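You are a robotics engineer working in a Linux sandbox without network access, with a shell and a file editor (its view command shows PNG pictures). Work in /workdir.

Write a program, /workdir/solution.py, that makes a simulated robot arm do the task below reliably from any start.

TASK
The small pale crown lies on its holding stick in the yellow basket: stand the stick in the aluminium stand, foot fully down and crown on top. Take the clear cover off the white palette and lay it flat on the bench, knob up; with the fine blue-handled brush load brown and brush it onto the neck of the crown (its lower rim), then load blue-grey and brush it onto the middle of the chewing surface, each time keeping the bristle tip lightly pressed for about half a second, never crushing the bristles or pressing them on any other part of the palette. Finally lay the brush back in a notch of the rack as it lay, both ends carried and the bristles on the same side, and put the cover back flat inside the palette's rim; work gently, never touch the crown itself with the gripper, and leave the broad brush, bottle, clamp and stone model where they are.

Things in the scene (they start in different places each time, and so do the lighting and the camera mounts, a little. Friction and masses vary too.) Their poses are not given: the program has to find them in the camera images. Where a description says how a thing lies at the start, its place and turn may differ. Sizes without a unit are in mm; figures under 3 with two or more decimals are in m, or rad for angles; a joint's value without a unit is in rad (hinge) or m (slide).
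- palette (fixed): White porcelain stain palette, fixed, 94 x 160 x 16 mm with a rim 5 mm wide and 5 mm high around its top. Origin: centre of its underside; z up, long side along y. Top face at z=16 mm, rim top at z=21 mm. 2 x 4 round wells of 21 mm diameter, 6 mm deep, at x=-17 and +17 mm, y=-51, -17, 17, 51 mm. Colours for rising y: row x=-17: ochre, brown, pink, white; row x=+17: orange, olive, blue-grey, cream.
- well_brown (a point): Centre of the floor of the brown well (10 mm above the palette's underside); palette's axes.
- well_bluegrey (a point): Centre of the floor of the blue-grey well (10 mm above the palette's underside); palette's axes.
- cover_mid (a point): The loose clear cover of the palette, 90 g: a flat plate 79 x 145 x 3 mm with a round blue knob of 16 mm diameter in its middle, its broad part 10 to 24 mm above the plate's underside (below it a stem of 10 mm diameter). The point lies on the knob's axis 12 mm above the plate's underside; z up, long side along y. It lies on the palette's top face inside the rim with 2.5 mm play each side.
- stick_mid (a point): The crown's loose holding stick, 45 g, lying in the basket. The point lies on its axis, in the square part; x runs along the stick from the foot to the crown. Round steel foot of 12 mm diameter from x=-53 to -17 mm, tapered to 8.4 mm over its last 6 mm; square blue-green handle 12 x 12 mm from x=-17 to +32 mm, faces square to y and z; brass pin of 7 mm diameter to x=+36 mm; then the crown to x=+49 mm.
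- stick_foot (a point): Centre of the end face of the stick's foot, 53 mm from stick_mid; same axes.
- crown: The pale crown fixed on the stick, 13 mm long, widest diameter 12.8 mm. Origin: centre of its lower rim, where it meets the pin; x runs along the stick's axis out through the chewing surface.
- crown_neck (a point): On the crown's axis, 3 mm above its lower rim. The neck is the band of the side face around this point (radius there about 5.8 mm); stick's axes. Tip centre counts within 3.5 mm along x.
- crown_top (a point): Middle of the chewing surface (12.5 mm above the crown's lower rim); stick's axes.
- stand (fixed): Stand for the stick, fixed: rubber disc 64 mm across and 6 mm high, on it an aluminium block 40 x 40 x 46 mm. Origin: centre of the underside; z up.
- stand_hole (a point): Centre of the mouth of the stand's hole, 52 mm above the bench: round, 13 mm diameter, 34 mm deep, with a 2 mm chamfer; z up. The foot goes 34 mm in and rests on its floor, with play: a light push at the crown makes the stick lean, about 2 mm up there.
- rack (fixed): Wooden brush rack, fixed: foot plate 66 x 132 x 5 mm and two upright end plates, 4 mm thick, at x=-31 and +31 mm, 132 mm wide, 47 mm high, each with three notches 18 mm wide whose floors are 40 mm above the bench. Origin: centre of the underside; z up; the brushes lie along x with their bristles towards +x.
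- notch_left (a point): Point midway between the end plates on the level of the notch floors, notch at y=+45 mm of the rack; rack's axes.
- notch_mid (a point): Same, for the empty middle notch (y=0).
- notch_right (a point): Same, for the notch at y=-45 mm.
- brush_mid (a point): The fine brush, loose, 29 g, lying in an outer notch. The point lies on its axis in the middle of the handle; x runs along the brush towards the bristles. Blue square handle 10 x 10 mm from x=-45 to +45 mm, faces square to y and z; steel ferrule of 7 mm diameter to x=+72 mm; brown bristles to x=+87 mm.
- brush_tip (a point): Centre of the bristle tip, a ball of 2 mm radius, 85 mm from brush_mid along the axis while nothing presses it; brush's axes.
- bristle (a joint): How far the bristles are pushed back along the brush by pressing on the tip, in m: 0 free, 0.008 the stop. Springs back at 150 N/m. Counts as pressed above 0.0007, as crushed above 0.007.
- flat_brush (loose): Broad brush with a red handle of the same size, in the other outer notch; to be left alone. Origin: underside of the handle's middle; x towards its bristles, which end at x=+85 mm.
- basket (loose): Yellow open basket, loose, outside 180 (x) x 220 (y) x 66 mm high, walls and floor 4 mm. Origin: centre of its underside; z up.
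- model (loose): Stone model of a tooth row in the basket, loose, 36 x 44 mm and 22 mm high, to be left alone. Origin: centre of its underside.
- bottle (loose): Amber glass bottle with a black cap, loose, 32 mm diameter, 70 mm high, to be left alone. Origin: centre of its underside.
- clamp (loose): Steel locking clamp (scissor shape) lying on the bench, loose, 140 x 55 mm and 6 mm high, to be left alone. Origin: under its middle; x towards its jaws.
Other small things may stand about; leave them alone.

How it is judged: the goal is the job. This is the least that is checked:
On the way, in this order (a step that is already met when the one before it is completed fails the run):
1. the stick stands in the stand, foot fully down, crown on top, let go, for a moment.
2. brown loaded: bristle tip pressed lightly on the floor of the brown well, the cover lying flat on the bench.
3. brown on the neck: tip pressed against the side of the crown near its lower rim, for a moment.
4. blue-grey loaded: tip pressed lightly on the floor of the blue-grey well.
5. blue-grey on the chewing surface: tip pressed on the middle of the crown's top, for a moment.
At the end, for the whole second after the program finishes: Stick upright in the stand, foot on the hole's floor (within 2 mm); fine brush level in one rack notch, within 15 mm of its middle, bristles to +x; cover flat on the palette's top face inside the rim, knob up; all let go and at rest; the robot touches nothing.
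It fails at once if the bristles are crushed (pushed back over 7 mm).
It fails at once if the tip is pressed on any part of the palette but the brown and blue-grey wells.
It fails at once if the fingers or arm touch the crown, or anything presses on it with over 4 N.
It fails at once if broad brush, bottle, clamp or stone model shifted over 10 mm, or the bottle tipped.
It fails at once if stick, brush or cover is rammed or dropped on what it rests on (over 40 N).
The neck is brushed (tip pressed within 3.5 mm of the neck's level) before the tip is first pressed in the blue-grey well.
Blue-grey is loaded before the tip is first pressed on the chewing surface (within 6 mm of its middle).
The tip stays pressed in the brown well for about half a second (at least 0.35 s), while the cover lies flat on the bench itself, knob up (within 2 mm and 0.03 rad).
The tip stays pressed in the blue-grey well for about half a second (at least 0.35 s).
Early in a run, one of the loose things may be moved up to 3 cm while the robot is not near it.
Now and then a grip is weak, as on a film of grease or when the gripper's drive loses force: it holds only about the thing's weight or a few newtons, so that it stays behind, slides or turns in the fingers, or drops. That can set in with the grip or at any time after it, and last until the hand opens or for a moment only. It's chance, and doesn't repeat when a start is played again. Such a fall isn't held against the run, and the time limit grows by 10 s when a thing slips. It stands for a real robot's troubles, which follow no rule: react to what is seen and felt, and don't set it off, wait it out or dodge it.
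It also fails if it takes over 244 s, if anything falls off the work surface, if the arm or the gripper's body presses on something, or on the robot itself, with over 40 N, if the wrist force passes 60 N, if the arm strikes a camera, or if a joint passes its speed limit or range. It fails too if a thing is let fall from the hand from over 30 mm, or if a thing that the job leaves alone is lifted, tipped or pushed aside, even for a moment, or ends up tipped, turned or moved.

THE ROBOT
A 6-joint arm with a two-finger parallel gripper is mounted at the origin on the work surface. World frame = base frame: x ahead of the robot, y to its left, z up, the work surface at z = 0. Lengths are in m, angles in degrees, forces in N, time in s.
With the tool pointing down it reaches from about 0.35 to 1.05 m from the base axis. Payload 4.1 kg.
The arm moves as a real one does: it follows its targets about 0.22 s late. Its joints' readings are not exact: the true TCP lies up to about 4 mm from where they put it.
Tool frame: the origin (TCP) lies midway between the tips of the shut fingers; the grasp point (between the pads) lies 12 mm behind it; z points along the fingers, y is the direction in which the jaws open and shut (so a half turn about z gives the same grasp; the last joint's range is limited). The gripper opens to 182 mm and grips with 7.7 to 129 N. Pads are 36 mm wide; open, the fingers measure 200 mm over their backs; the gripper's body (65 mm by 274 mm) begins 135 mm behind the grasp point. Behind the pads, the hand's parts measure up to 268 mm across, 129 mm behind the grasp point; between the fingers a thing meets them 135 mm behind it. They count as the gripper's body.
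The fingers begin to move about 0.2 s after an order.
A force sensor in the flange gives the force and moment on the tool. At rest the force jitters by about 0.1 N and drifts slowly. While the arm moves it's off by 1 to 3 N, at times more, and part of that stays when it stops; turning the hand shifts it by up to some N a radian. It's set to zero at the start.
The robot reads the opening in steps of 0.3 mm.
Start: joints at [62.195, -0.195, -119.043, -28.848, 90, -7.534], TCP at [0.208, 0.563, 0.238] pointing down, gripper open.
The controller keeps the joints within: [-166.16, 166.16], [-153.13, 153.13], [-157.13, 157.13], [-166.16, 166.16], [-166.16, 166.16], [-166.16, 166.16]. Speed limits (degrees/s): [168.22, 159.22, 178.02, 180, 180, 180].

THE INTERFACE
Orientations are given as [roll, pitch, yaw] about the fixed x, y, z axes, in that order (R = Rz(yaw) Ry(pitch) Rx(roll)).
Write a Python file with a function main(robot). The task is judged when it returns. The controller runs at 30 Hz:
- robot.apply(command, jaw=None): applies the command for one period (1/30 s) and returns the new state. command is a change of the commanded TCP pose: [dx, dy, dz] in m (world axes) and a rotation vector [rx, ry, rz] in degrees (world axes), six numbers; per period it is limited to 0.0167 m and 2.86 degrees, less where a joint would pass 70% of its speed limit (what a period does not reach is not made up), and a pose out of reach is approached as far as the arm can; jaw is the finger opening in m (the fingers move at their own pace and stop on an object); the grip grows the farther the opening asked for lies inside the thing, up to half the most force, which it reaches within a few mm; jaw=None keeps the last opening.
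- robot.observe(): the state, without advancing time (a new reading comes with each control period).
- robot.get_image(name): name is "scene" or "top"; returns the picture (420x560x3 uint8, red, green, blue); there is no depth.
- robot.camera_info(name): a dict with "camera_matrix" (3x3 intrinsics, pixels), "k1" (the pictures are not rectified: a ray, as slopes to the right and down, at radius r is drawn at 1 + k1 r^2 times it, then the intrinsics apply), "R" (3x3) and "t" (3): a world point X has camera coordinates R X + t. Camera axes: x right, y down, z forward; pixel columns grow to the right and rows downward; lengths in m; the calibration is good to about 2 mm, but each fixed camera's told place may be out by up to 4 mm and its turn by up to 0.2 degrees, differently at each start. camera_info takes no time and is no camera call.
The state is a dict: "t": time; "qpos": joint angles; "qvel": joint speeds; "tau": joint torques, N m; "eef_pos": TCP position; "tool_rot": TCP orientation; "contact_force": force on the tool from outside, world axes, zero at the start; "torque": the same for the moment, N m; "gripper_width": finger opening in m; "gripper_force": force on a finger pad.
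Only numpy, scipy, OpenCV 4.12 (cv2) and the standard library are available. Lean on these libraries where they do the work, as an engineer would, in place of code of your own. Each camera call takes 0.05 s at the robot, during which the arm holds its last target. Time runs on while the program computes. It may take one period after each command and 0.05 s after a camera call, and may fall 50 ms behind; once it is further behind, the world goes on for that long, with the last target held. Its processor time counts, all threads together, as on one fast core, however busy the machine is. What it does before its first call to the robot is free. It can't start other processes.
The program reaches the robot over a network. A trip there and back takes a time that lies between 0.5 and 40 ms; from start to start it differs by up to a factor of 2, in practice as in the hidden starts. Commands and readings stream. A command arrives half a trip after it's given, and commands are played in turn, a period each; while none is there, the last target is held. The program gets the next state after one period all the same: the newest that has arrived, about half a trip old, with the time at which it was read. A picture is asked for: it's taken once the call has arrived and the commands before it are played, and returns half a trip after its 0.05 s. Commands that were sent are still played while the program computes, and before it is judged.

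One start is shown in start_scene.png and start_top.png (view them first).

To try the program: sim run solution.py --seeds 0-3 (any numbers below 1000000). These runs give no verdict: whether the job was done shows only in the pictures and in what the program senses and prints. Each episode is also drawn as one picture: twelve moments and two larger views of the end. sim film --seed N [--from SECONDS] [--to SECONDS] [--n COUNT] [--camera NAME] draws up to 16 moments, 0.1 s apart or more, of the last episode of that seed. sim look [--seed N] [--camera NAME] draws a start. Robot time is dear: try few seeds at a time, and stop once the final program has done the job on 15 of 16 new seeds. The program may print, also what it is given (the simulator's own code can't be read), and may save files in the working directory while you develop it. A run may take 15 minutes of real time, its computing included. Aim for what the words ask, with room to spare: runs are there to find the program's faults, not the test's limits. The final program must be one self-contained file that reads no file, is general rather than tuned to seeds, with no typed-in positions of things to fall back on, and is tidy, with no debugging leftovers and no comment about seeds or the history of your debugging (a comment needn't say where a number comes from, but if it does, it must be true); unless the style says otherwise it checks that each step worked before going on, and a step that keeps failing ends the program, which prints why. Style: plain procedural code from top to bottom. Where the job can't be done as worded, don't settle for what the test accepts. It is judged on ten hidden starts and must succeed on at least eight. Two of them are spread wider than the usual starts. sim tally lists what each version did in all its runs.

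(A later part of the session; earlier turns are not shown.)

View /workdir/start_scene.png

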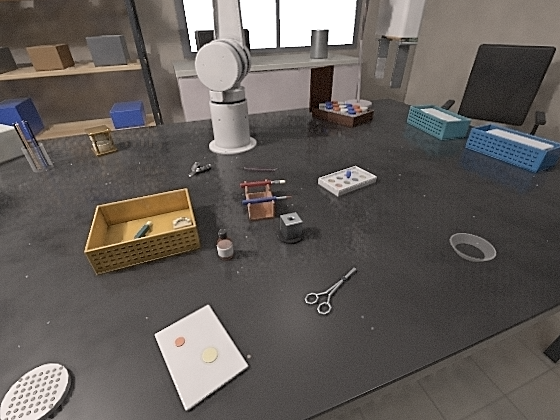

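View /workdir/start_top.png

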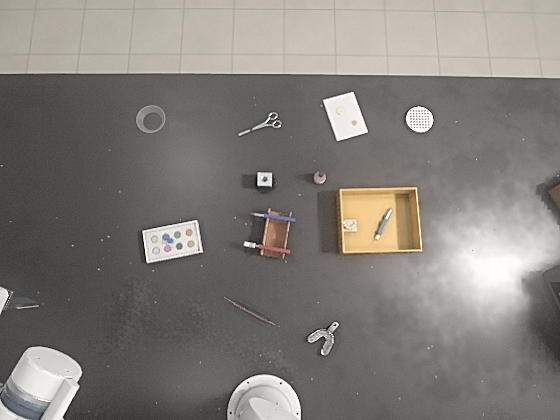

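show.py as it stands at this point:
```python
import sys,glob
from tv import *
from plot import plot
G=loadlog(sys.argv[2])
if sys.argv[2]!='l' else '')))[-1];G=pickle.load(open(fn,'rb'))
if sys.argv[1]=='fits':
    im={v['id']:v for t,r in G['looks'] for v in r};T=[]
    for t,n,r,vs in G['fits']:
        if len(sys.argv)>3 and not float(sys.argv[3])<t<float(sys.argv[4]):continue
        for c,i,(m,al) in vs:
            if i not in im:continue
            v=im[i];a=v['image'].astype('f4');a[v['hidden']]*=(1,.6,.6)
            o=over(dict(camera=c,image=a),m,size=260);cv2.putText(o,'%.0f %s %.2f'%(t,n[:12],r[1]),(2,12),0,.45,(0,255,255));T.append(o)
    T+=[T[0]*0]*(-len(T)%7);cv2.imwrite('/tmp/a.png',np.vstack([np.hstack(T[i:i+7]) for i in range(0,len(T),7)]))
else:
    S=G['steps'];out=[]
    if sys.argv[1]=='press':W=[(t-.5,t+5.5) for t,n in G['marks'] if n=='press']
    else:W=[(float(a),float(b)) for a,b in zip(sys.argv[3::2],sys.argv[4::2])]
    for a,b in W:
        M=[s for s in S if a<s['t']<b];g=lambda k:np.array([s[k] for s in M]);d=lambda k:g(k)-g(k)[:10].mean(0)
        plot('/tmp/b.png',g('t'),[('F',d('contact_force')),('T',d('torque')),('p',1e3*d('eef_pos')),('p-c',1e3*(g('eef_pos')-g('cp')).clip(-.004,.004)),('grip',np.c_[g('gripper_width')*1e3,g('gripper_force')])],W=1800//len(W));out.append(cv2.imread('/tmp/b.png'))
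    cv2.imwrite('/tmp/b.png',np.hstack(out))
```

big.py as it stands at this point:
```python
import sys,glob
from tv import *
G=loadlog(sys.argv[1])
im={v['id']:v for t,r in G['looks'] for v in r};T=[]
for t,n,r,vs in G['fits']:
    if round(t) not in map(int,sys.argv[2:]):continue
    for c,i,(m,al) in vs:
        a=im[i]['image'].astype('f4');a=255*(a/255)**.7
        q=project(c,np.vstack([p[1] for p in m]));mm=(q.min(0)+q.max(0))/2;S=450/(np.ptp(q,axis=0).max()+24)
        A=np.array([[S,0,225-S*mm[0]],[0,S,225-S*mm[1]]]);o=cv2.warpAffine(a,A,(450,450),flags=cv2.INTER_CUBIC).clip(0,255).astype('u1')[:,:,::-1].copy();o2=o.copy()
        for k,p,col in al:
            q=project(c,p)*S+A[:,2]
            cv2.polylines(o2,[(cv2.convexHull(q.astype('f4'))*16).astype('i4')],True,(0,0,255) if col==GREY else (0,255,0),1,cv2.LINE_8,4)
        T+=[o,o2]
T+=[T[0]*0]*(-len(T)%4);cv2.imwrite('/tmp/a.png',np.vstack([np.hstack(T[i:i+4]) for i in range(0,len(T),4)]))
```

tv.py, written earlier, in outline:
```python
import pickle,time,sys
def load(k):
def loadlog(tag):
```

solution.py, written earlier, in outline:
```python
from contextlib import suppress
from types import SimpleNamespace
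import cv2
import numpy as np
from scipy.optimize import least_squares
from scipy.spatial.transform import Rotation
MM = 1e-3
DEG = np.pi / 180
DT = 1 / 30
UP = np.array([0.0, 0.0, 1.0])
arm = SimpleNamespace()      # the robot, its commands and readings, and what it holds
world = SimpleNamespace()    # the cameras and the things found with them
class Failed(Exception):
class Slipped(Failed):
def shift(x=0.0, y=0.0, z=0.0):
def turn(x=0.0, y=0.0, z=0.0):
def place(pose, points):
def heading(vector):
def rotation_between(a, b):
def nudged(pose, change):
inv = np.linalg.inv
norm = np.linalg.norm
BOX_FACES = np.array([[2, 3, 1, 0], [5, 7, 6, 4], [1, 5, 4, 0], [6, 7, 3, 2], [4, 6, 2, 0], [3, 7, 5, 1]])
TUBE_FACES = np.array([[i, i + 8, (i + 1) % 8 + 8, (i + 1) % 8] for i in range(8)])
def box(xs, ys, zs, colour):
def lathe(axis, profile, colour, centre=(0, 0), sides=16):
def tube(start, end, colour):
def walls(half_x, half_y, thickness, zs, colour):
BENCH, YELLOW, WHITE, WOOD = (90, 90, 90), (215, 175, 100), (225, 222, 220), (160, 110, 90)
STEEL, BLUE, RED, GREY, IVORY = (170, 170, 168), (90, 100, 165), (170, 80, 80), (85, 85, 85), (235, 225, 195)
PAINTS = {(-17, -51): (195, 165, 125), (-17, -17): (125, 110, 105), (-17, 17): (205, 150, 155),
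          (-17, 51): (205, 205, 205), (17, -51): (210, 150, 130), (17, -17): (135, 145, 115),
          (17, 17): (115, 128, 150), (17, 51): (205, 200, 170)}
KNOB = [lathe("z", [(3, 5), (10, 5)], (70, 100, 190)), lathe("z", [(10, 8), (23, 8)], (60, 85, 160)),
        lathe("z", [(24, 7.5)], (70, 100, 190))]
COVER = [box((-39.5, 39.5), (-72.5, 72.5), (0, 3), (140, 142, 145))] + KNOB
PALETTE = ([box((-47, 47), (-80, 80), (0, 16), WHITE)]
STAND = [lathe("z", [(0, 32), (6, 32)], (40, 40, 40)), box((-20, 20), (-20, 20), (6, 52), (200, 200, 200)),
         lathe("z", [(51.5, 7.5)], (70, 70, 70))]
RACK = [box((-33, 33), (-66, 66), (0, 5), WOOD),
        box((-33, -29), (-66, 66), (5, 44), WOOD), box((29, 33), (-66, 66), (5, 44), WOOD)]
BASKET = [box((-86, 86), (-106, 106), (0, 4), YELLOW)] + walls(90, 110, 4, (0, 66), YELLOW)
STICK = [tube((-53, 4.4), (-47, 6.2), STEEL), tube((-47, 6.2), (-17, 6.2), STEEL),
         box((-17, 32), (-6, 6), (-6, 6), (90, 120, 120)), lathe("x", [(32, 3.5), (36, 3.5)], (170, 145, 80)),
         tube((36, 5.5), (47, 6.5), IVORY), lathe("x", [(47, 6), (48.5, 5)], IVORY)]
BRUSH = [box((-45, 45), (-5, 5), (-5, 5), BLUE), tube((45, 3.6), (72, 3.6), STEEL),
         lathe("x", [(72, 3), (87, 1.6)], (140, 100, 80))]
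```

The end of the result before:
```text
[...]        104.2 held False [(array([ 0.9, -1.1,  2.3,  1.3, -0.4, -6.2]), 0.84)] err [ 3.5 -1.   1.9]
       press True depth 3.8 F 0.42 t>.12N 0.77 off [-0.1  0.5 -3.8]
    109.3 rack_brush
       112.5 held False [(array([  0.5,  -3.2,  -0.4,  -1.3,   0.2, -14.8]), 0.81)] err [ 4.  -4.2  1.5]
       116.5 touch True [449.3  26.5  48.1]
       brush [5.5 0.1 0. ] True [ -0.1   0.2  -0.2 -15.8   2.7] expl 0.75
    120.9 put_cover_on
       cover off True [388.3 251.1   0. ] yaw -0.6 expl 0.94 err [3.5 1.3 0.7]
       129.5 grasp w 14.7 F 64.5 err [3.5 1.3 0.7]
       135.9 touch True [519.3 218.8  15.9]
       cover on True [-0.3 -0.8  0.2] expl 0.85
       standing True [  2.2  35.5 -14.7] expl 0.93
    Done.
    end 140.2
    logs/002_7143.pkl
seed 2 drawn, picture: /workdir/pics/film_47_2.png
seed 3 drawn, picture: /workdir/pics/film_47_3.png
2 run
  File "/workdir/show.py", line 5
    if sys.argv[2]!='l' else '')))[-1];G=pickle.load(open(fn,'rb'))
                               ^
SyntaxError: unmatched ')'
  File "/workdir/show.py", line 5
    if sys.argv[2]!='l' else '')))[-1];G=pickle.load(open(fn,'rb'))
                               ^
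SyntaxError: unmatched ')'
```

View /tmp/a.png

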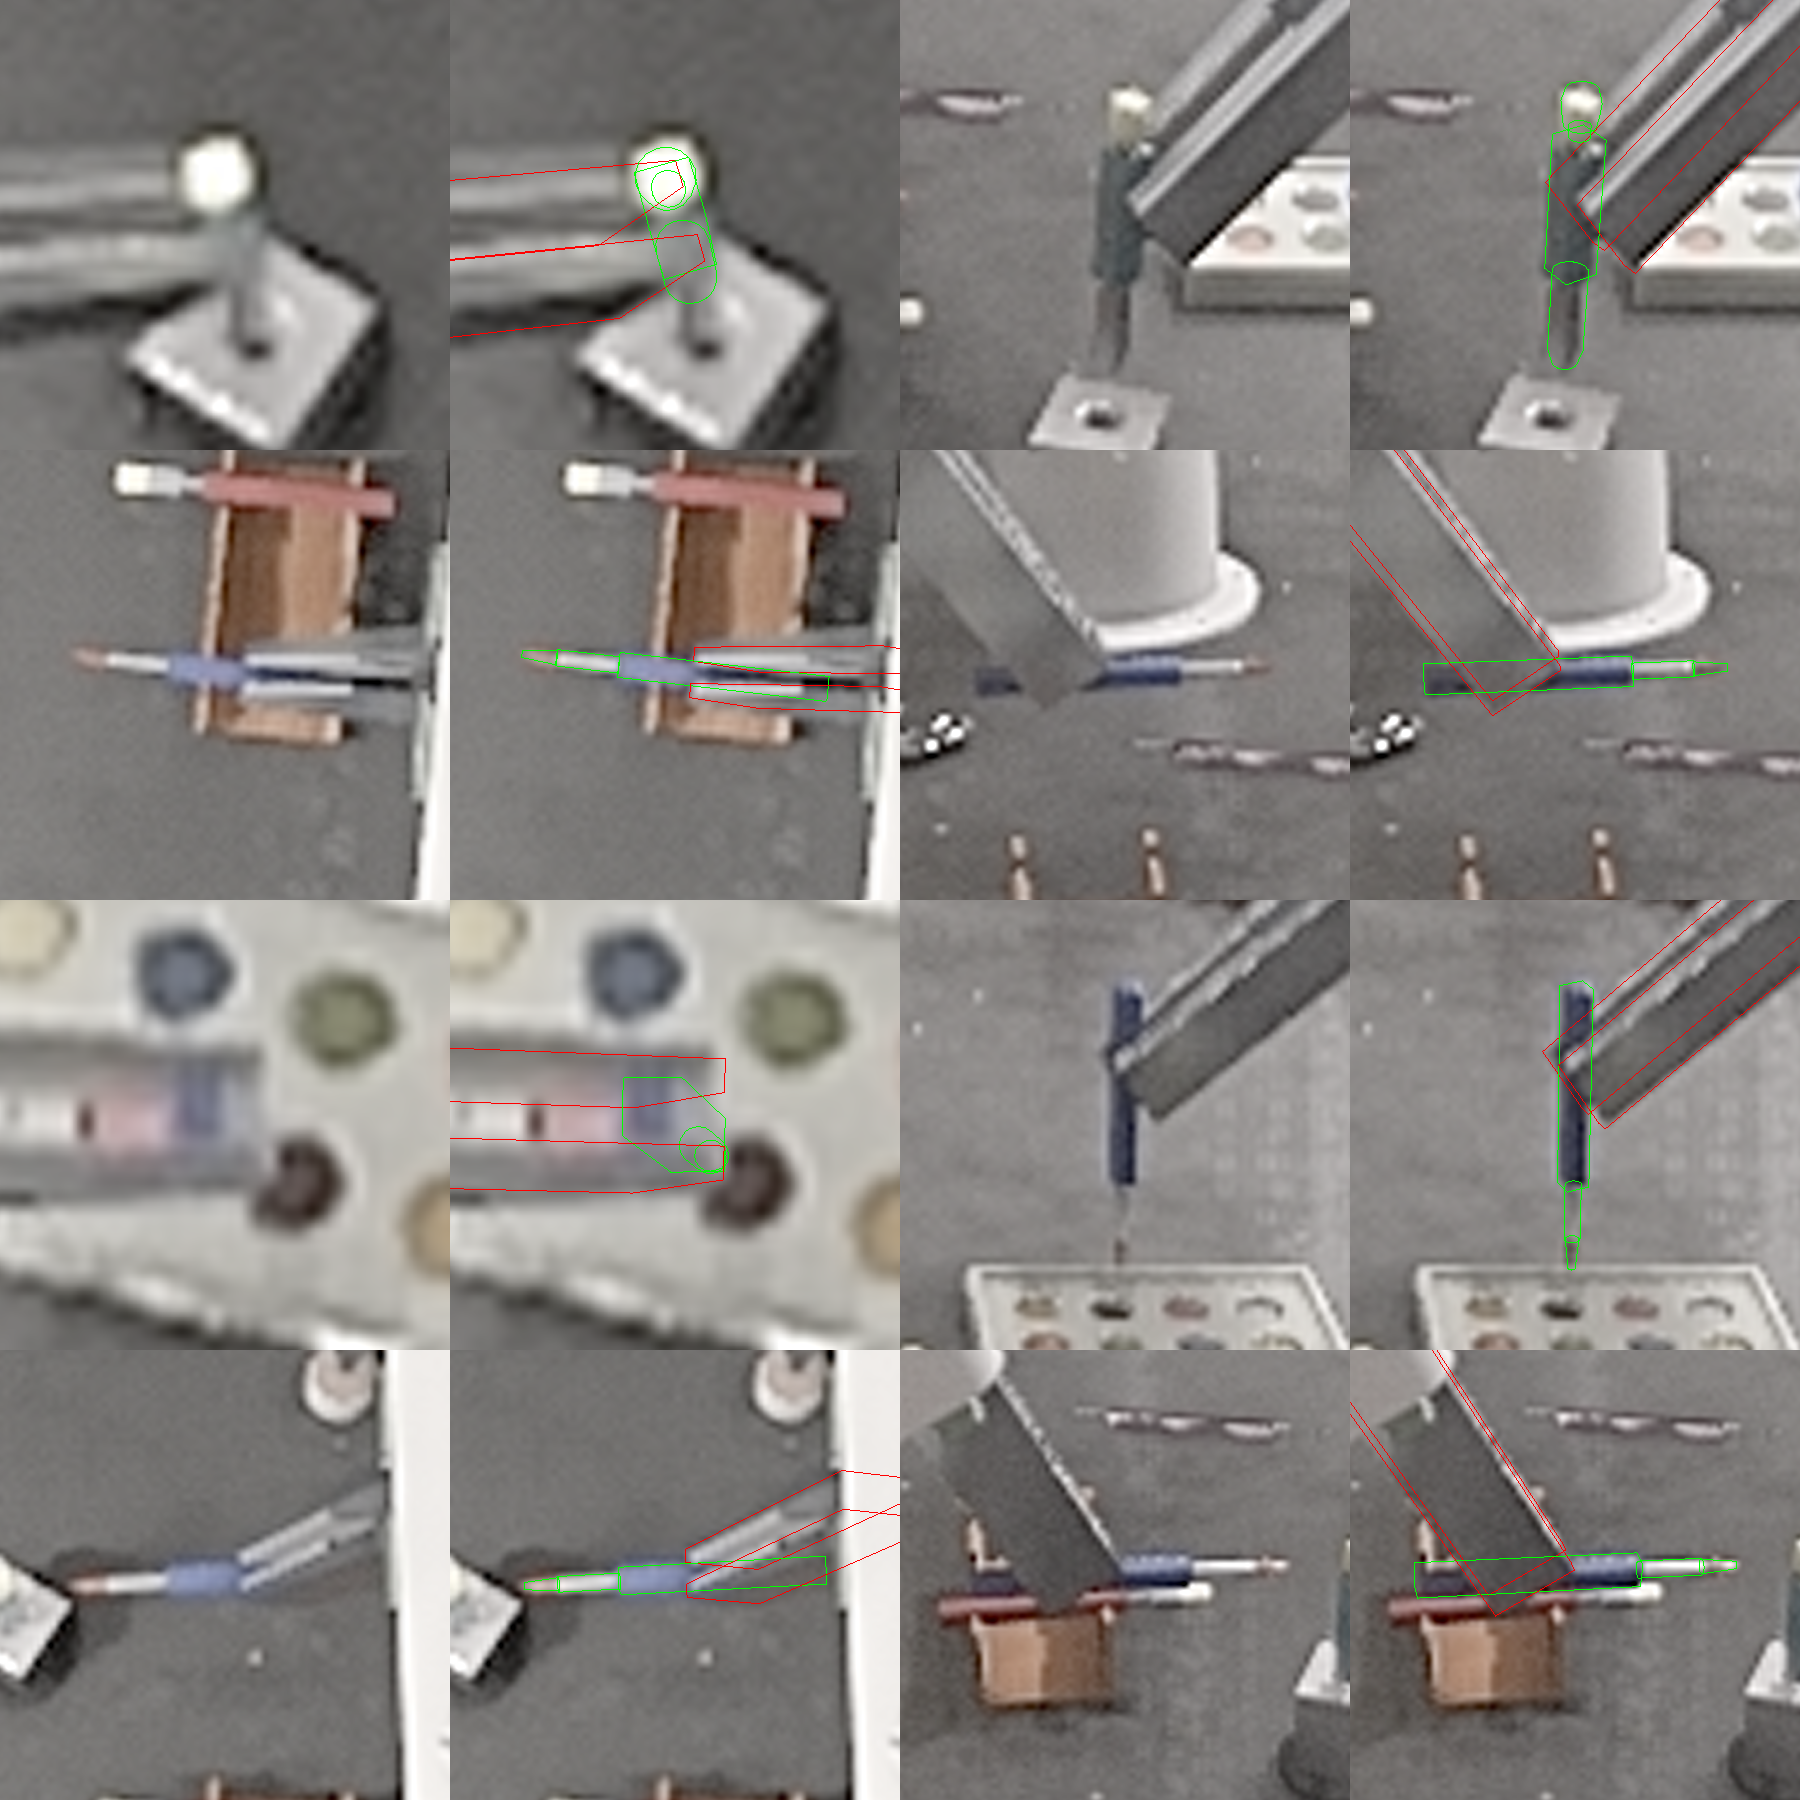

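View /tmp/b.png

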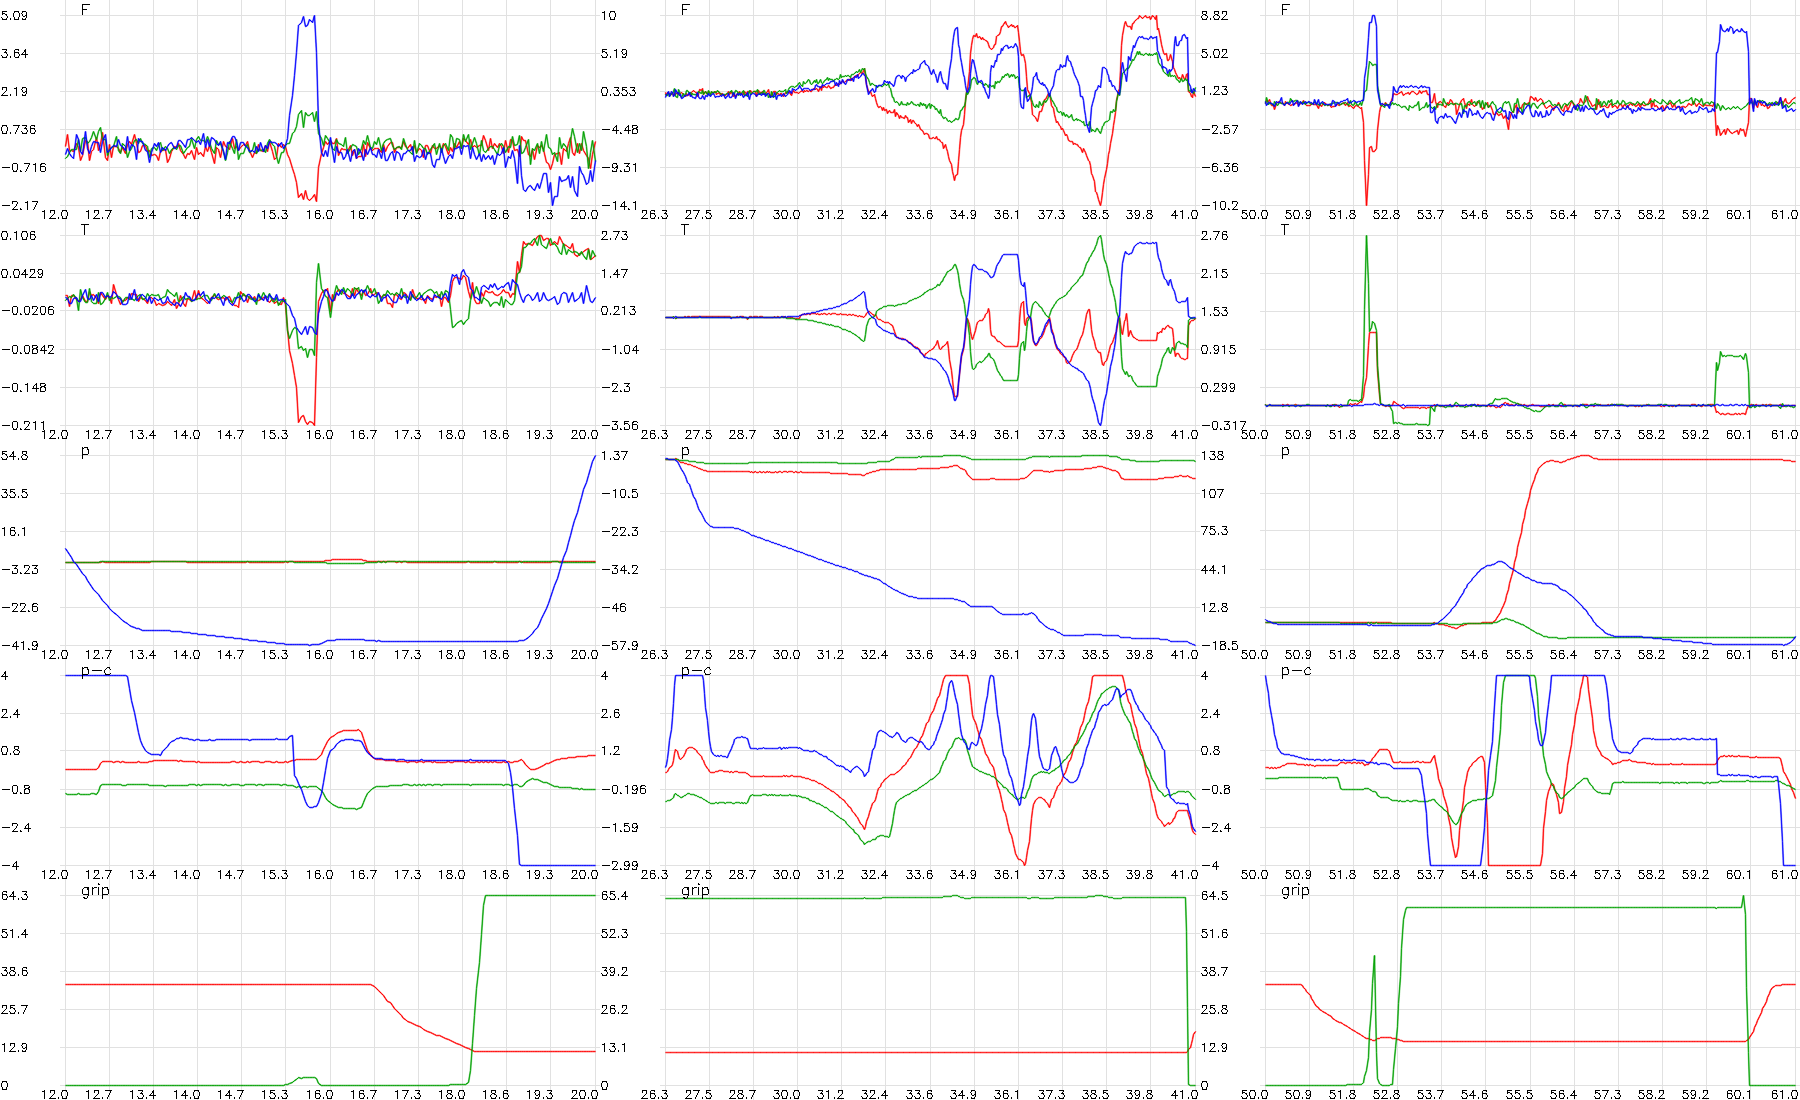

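```bash
cd /workdir; sed -i '5d' show.py; python3 show.py w 002 14 21 27 37 43 50; cp /tmp/b.png /tmp/c.png; python3 show.py press 003; python3 show.py fits 003; cp /tmp/a.png /tmp/d.png; python3 big.py 003 82 92 101
```

View /tmp/a.png

View /tmp/b.png

View /tmp/c.png

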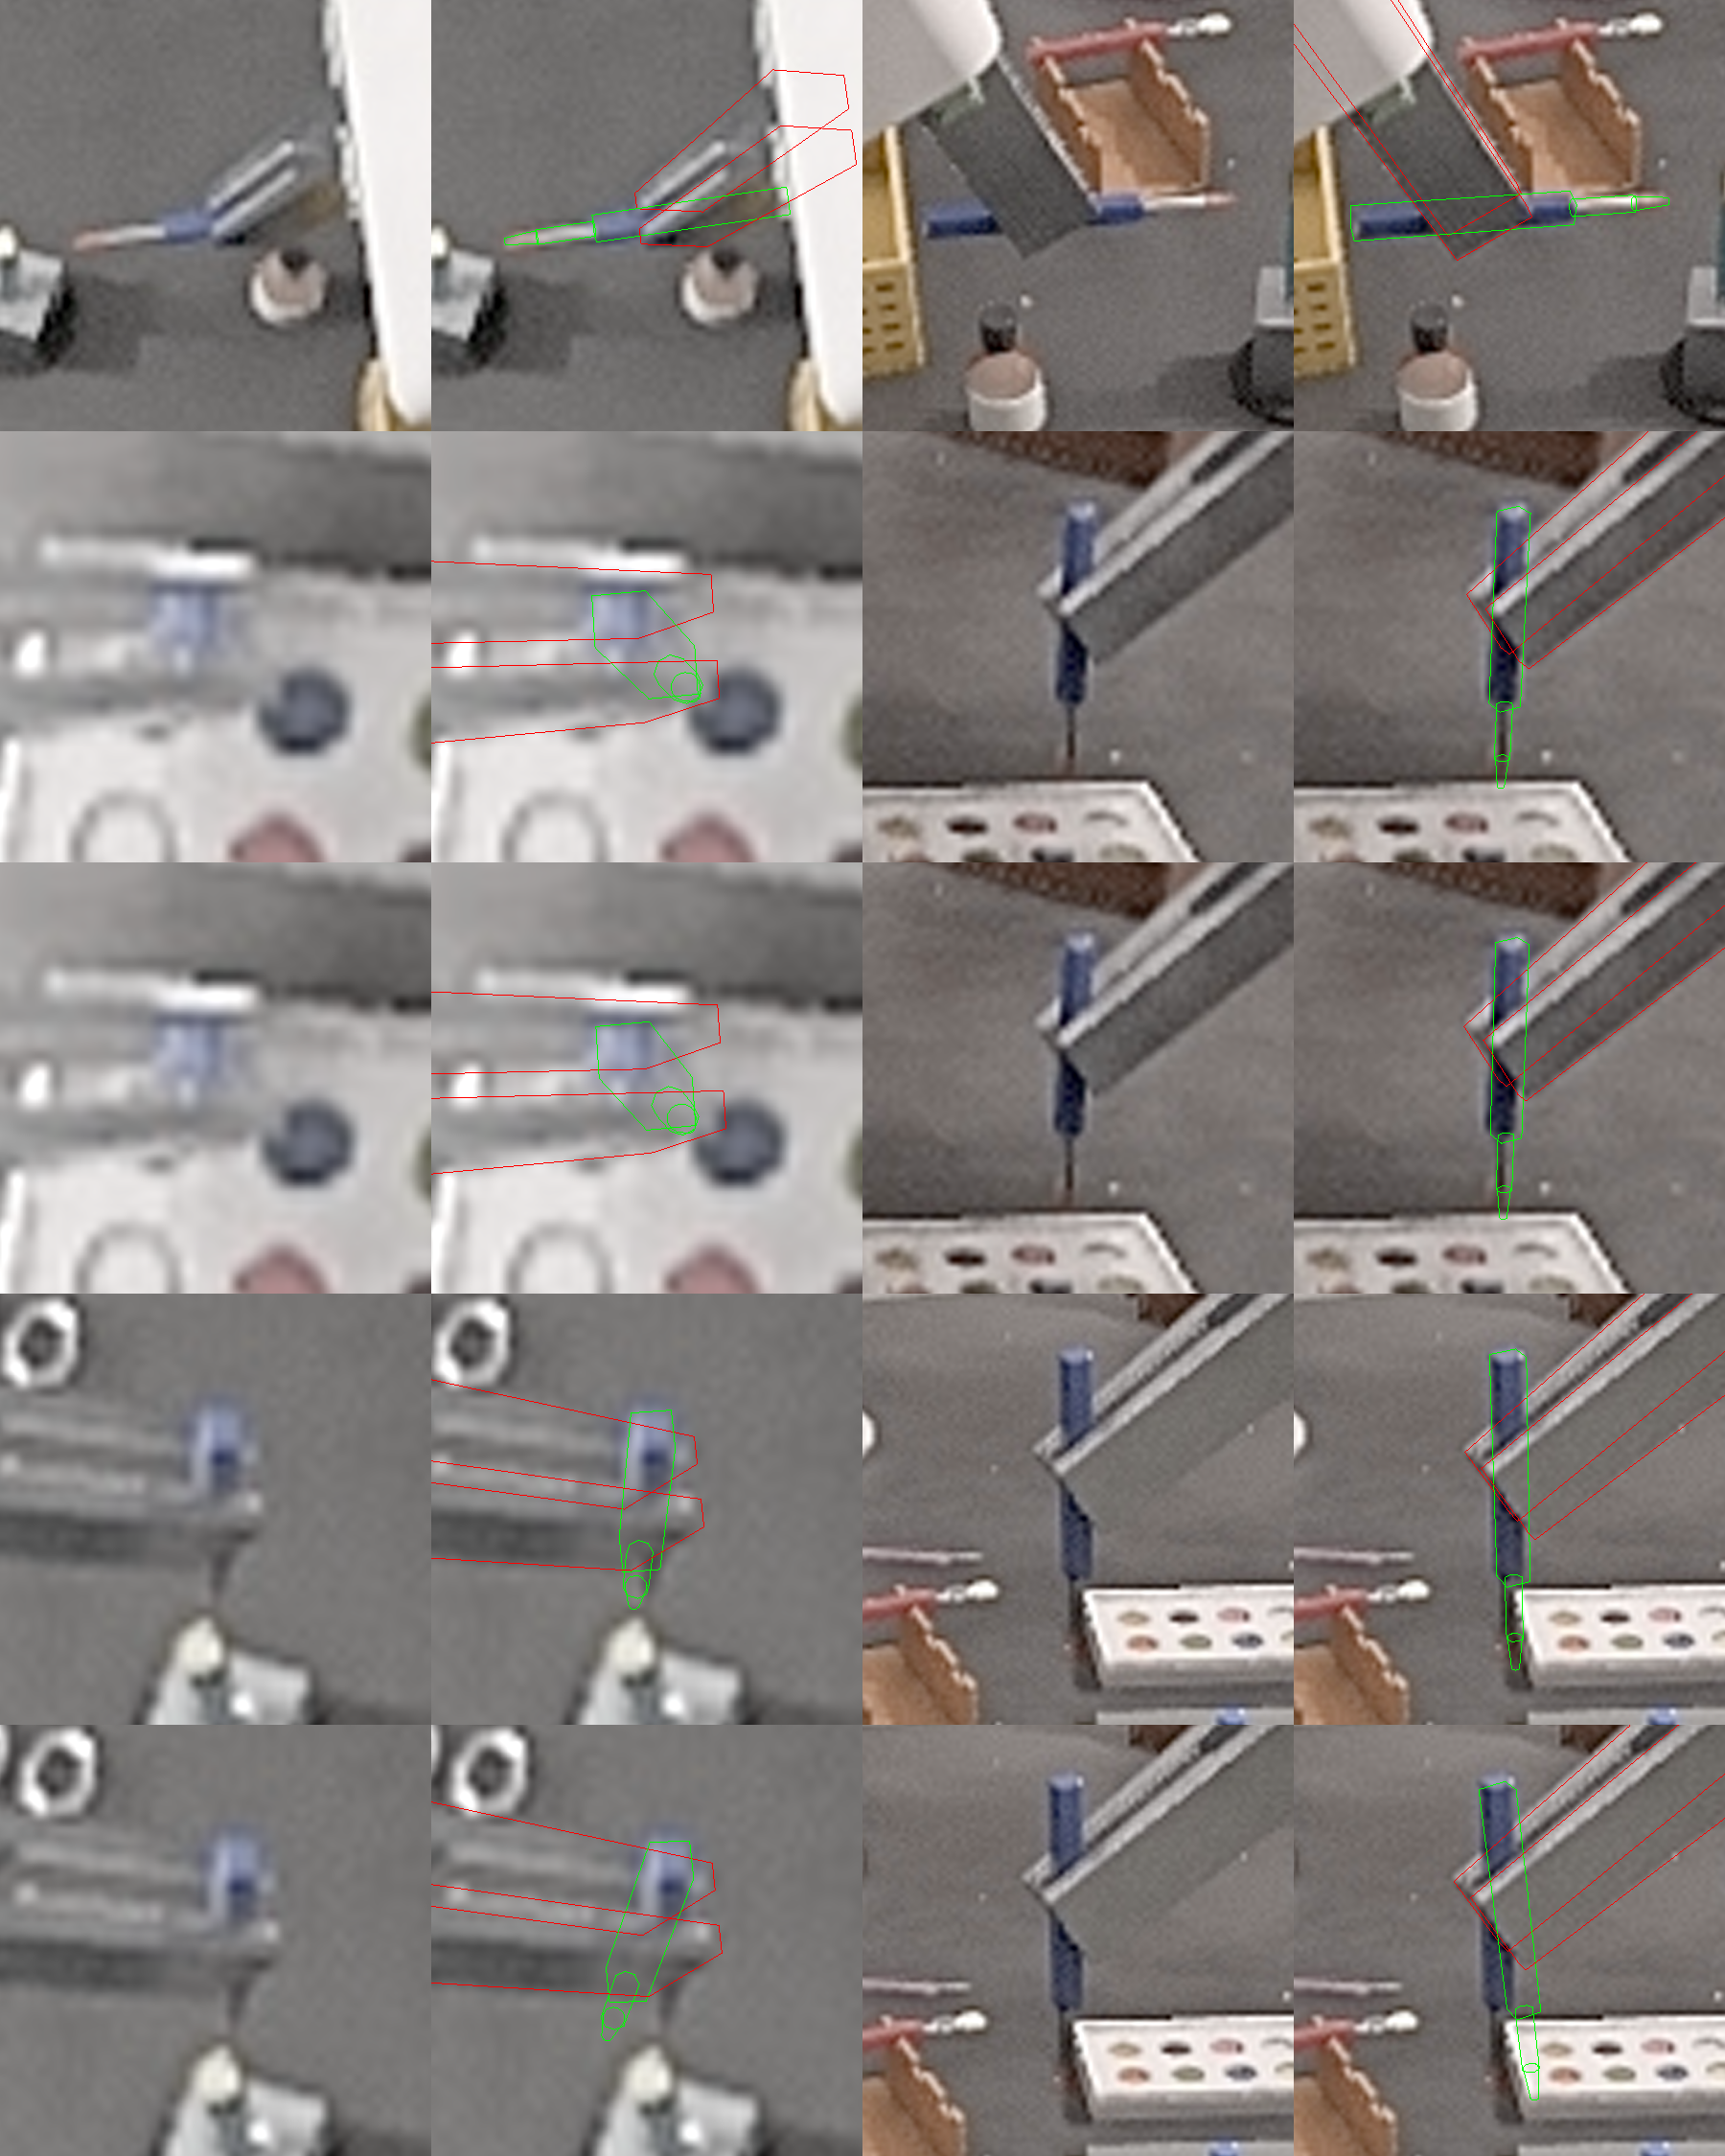

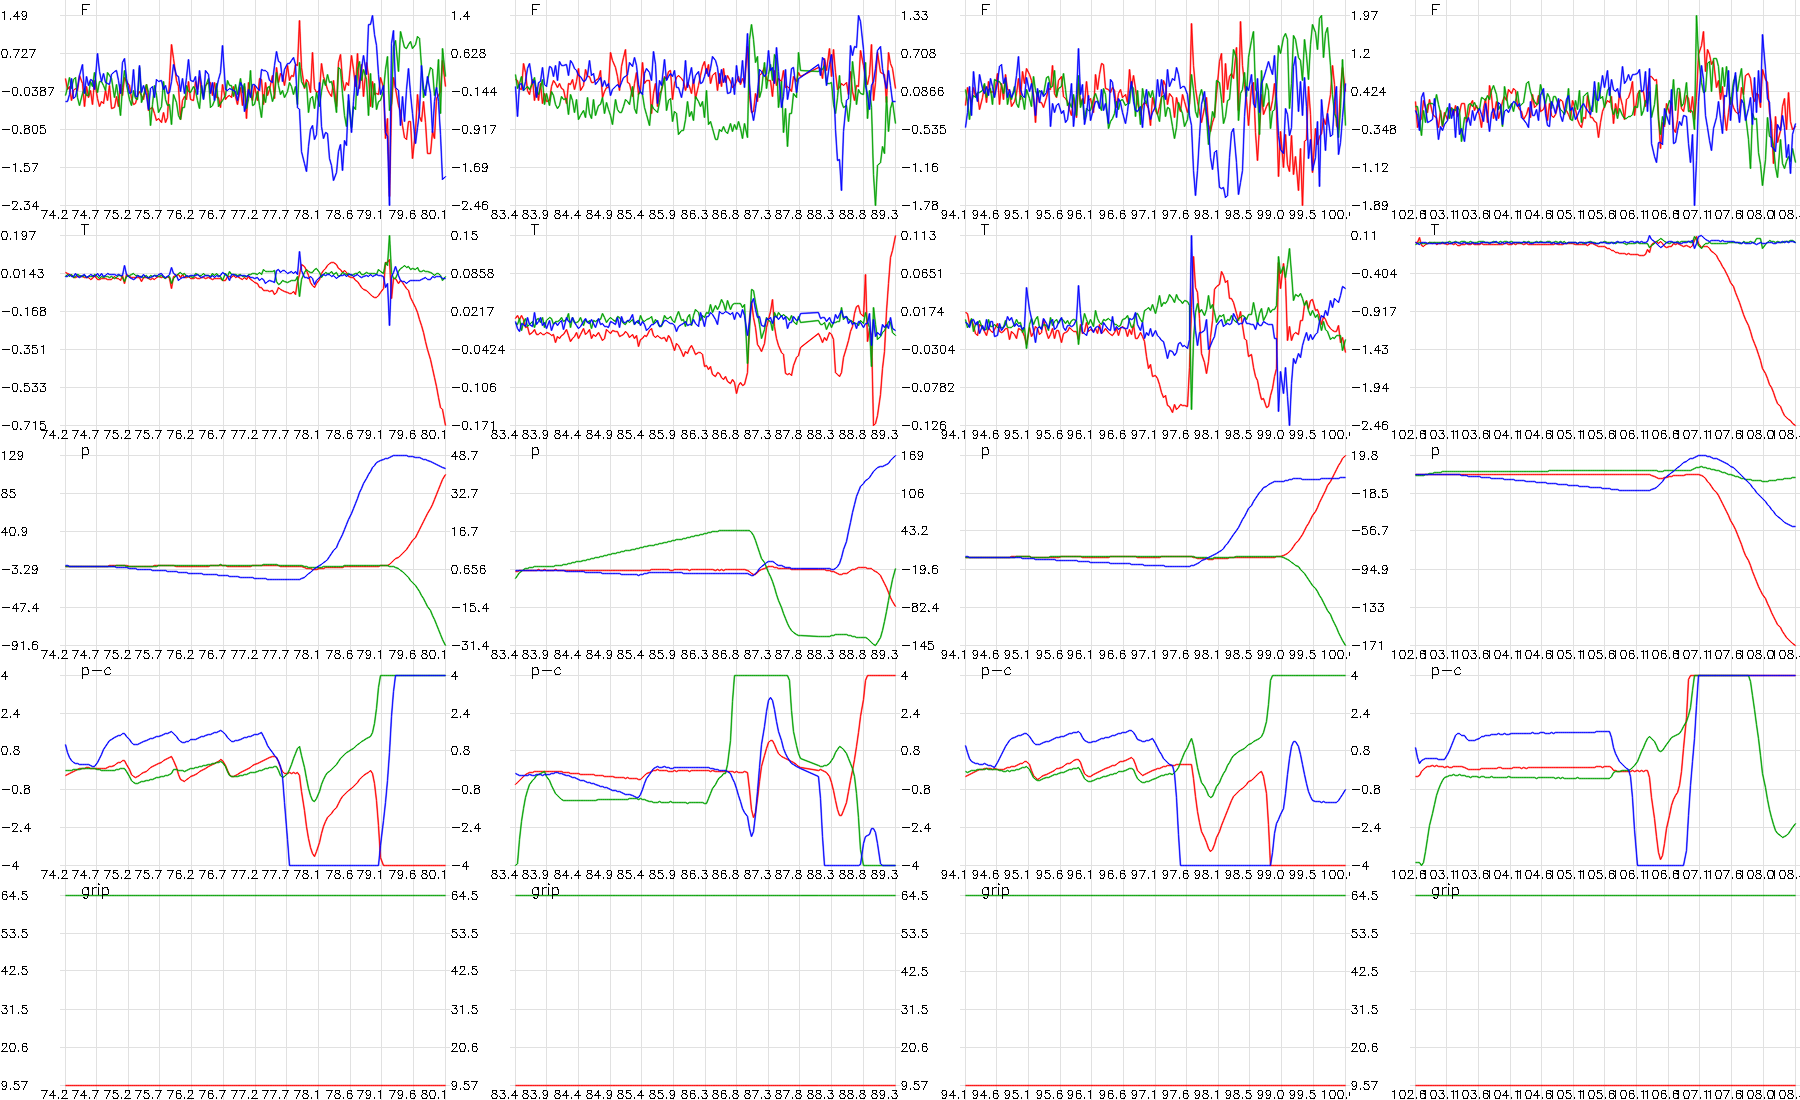

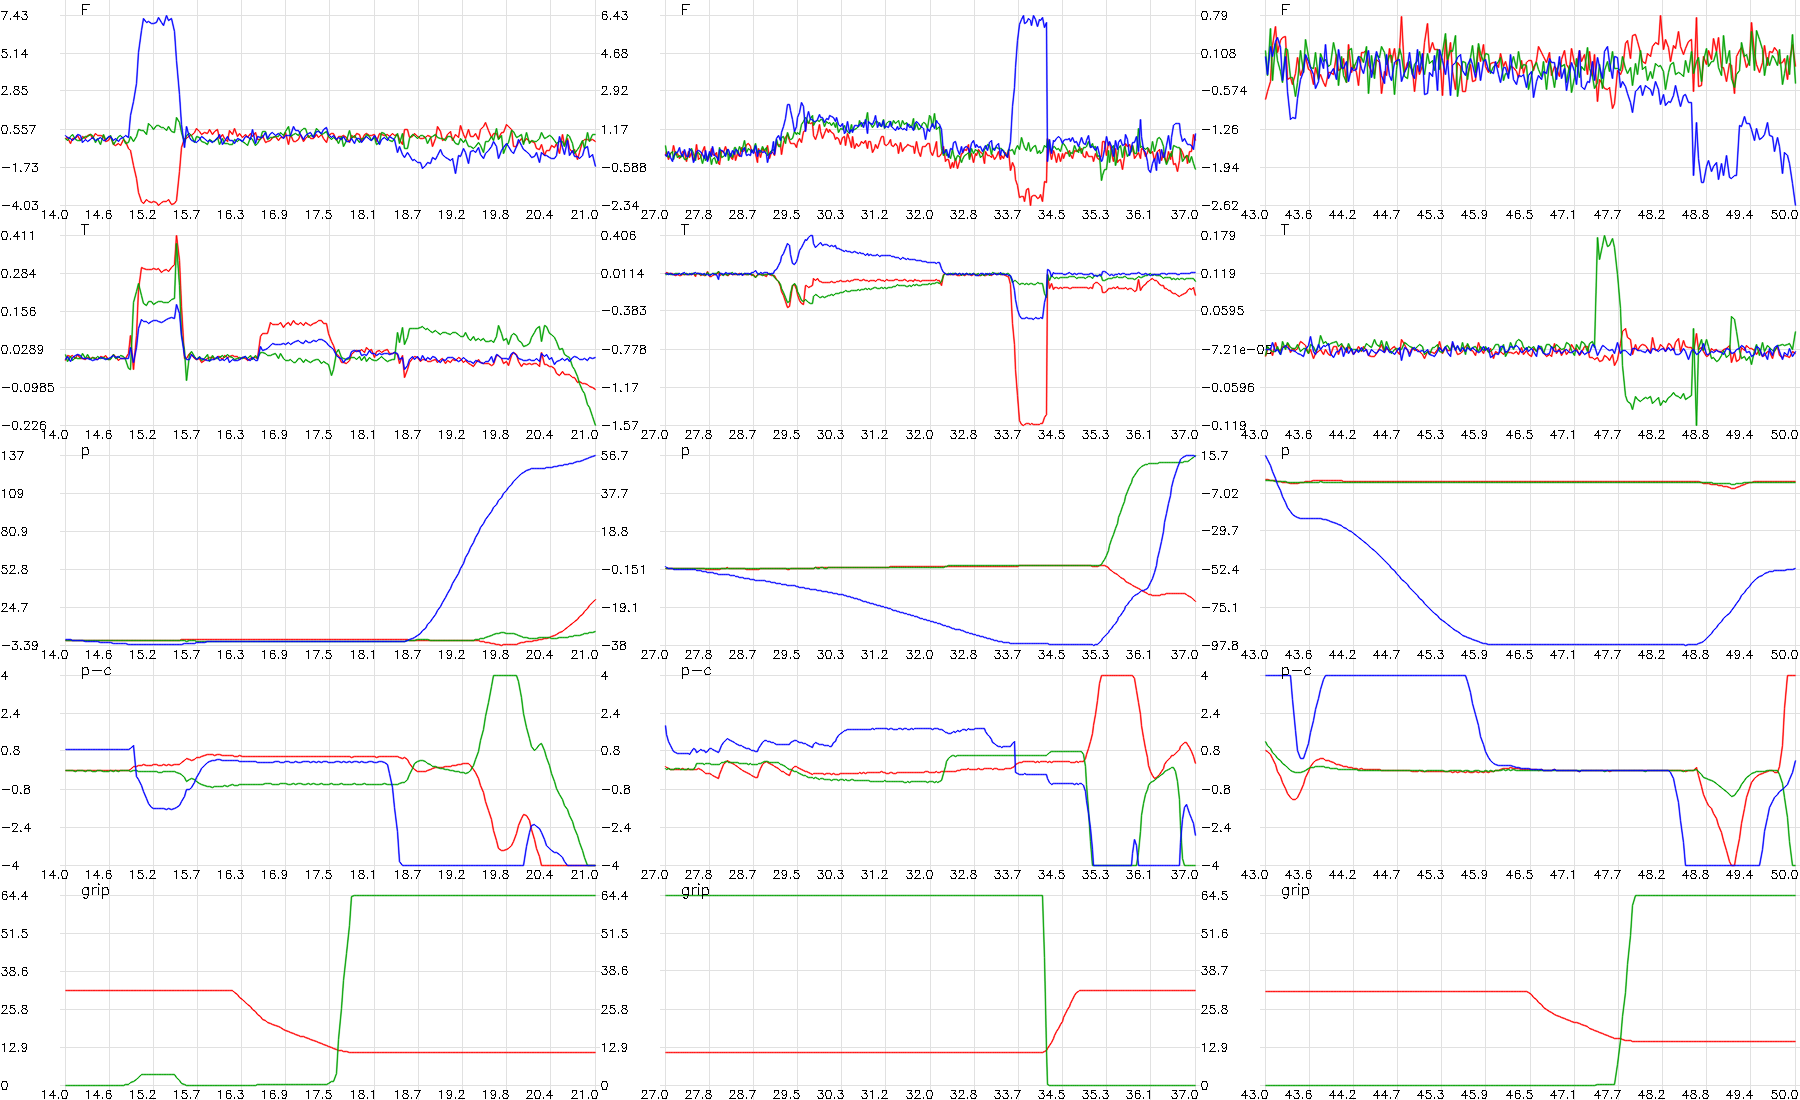

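```bash
cd /workdir; cat > t5.py <<'E'
import pickle,os
from solution import *
from tv import load
np.set_printoptions(precision=3,suppress=True,linewidth=200)
if not os.path.exists('lay.pkl'):
    R=[]
    for k in range(40):
        V=load(k);survey(V);world.first=[v['image'] for v in V];S=find_stick(V);sp=free_spot(V[0]);b,n=brush_in_notch(V);assert n is not None and cover_is_on(V)
        R.append(dict(palette=world.palette,stand=world.stand,rack=world.rack,basket=world.basket,stick=S,spot=sp,brush=b,cams=world.cameras))
    pickle.dump(R,open('lay.pkl','wb'))
R=pickle.load(open('lay.pkl','rb'));rng=np.random.default_rng(0);lim={}
for n,c in(('palette',0),('stand',0),('rack',90),('basket',0),('stick',180),('spot',0)):
    A=np.array([[*r[n][:2,3],(heading(r[n][:,0])/DEG-c+90)%180-90] for r in R]);print(n,A.min(0),A.max(0));lim[n]=A.min(0),A.max(0),c
from collections import Counter
C=Counter();world.cameras=R[0]['cams']
import solution as S
def go(goal,about=(0,0,0)):
    f=path_between(S.cur,goal,about)
    for s in np.linspace(0,1,9):
        l=arm_layout(f(s))
        if l is None or np.any(abs(l[0])>JOINT_LIMITS-DEG):raise Failed('limit %s'%(None if l is None else np.argmax(abs(l[0])-JOINT_LIMITS)+1))
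        if l[0][4]<12*DEG:raise Failed('singular')
        S.minr=min(S.minr,norm(l[2][:2]));S.cam=min(S.cam,norm(l[3]-eye(world.cameras[1])))
    S.cur=goal
S.minr=S.cam=9
for W in(1,1.5):
  C=Counter()
  for i in range(300):
    P={}
    for n,(a,b,c) in lim.items():
        v=(a+b)/2+W*(b-a)/2*rng.uniform(-1,1,3);P[n]=shift(*v[:2])@turn(z=(v[2]+c)*DEG)
    vars(world).update(P);st=P['basket']@shift(rng.uniform(-20,20)*MM,rng.uniform(-42,-8)*MM,.01);st[:3,:3]=P['stick'][:3,:3]
    b=P['rack']@shift(0,rng.choice([-.045,.045]),.045)
    def stick():
        global stage
        stage='plan';t=plan_grasp(st,(38,34,30,26,22),(.021,0,-.0048));C['tilt%d'%round(np.degrees(np.arccos(-t[2,2])))]+=1
        stage='to';go(shift(z=.14)@t);go(t);go(shift(z=.13)@t);arm.held=SimpleNamespace(pose=inv(t)@st);stage='hole';go(over_hole(.075),place(arm.held.pose,FOOT));go(over_hole(-.034))
    def brush():
        global stage
        stage='plan';world.stand=shift(2);world.basket=shift(2);t=plan_grasp(b,(-32,-26,-20,-38),(-.005,0,-.012));stage='to';go(shift(z=.12)@t);go(t);go(shift(z=.09)@t);arm.held=SimpleNamespace(pose=inv(t)@b);tip=place(arm.held.pose,TIP)
        for nm,p,pi in(('well',place(P['palette'],(-.017,-.017,.012)),85),('neck',place(P['stand'],.11*UP),6),('well',place(P['palette'],(.017,.017,.012)),85),('top',place(P['stand'],.12*UP),85)):
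            stage=nm;T=holding(shift(*p)@turn(z=BRUSH_YAW)@turn(y=pi*DEG)@shift(*-TIP));U=shift(z=.15-p[2])@T;go(U,tip);go(T);go(U)
        stage='rack';go(shift(z=.105)@t,tip)
    for f in(stick,brush):
        S.cur=PARK
        try:f()
        except Failed as e:C[f.__name__,stage,str(e)]+=1
  print(W,C,S.minr,S.cam)
E
OMP_NUM_THREADS=1 OPENBLAS_NUM_THREADS=1 python3 t5.py
```

```text
Traceback (most recent call last):
  File "/workdir/t5.py", line 8, in <module>
    V=load(k);survey(V);world.first=[v['image'] for v in V];S=find_stick(V);sp=free_spot(V[0]);b,n=brush_in_notch(V);assert n is not None and cover_is_on(V)
                                                              ~~~~~~~~~~^^^
  File "/workdir/solution.py", line 927, in find_stick
    stick = find_rod(top, STICK, greenness, BASKET_FLOOR + 6 * MM, inside | changed)
  File "/workdir/solution.py", line 410, in find_rod
    bar = find_bar(view, tone, np.ptp(handle), height, allowed)
  File "/workdir/solution.py", line 403, in find_bar
    raise Failed("no handle of that colour is to be seen")
solution.Failed: no handle of that colour is to be seen
```

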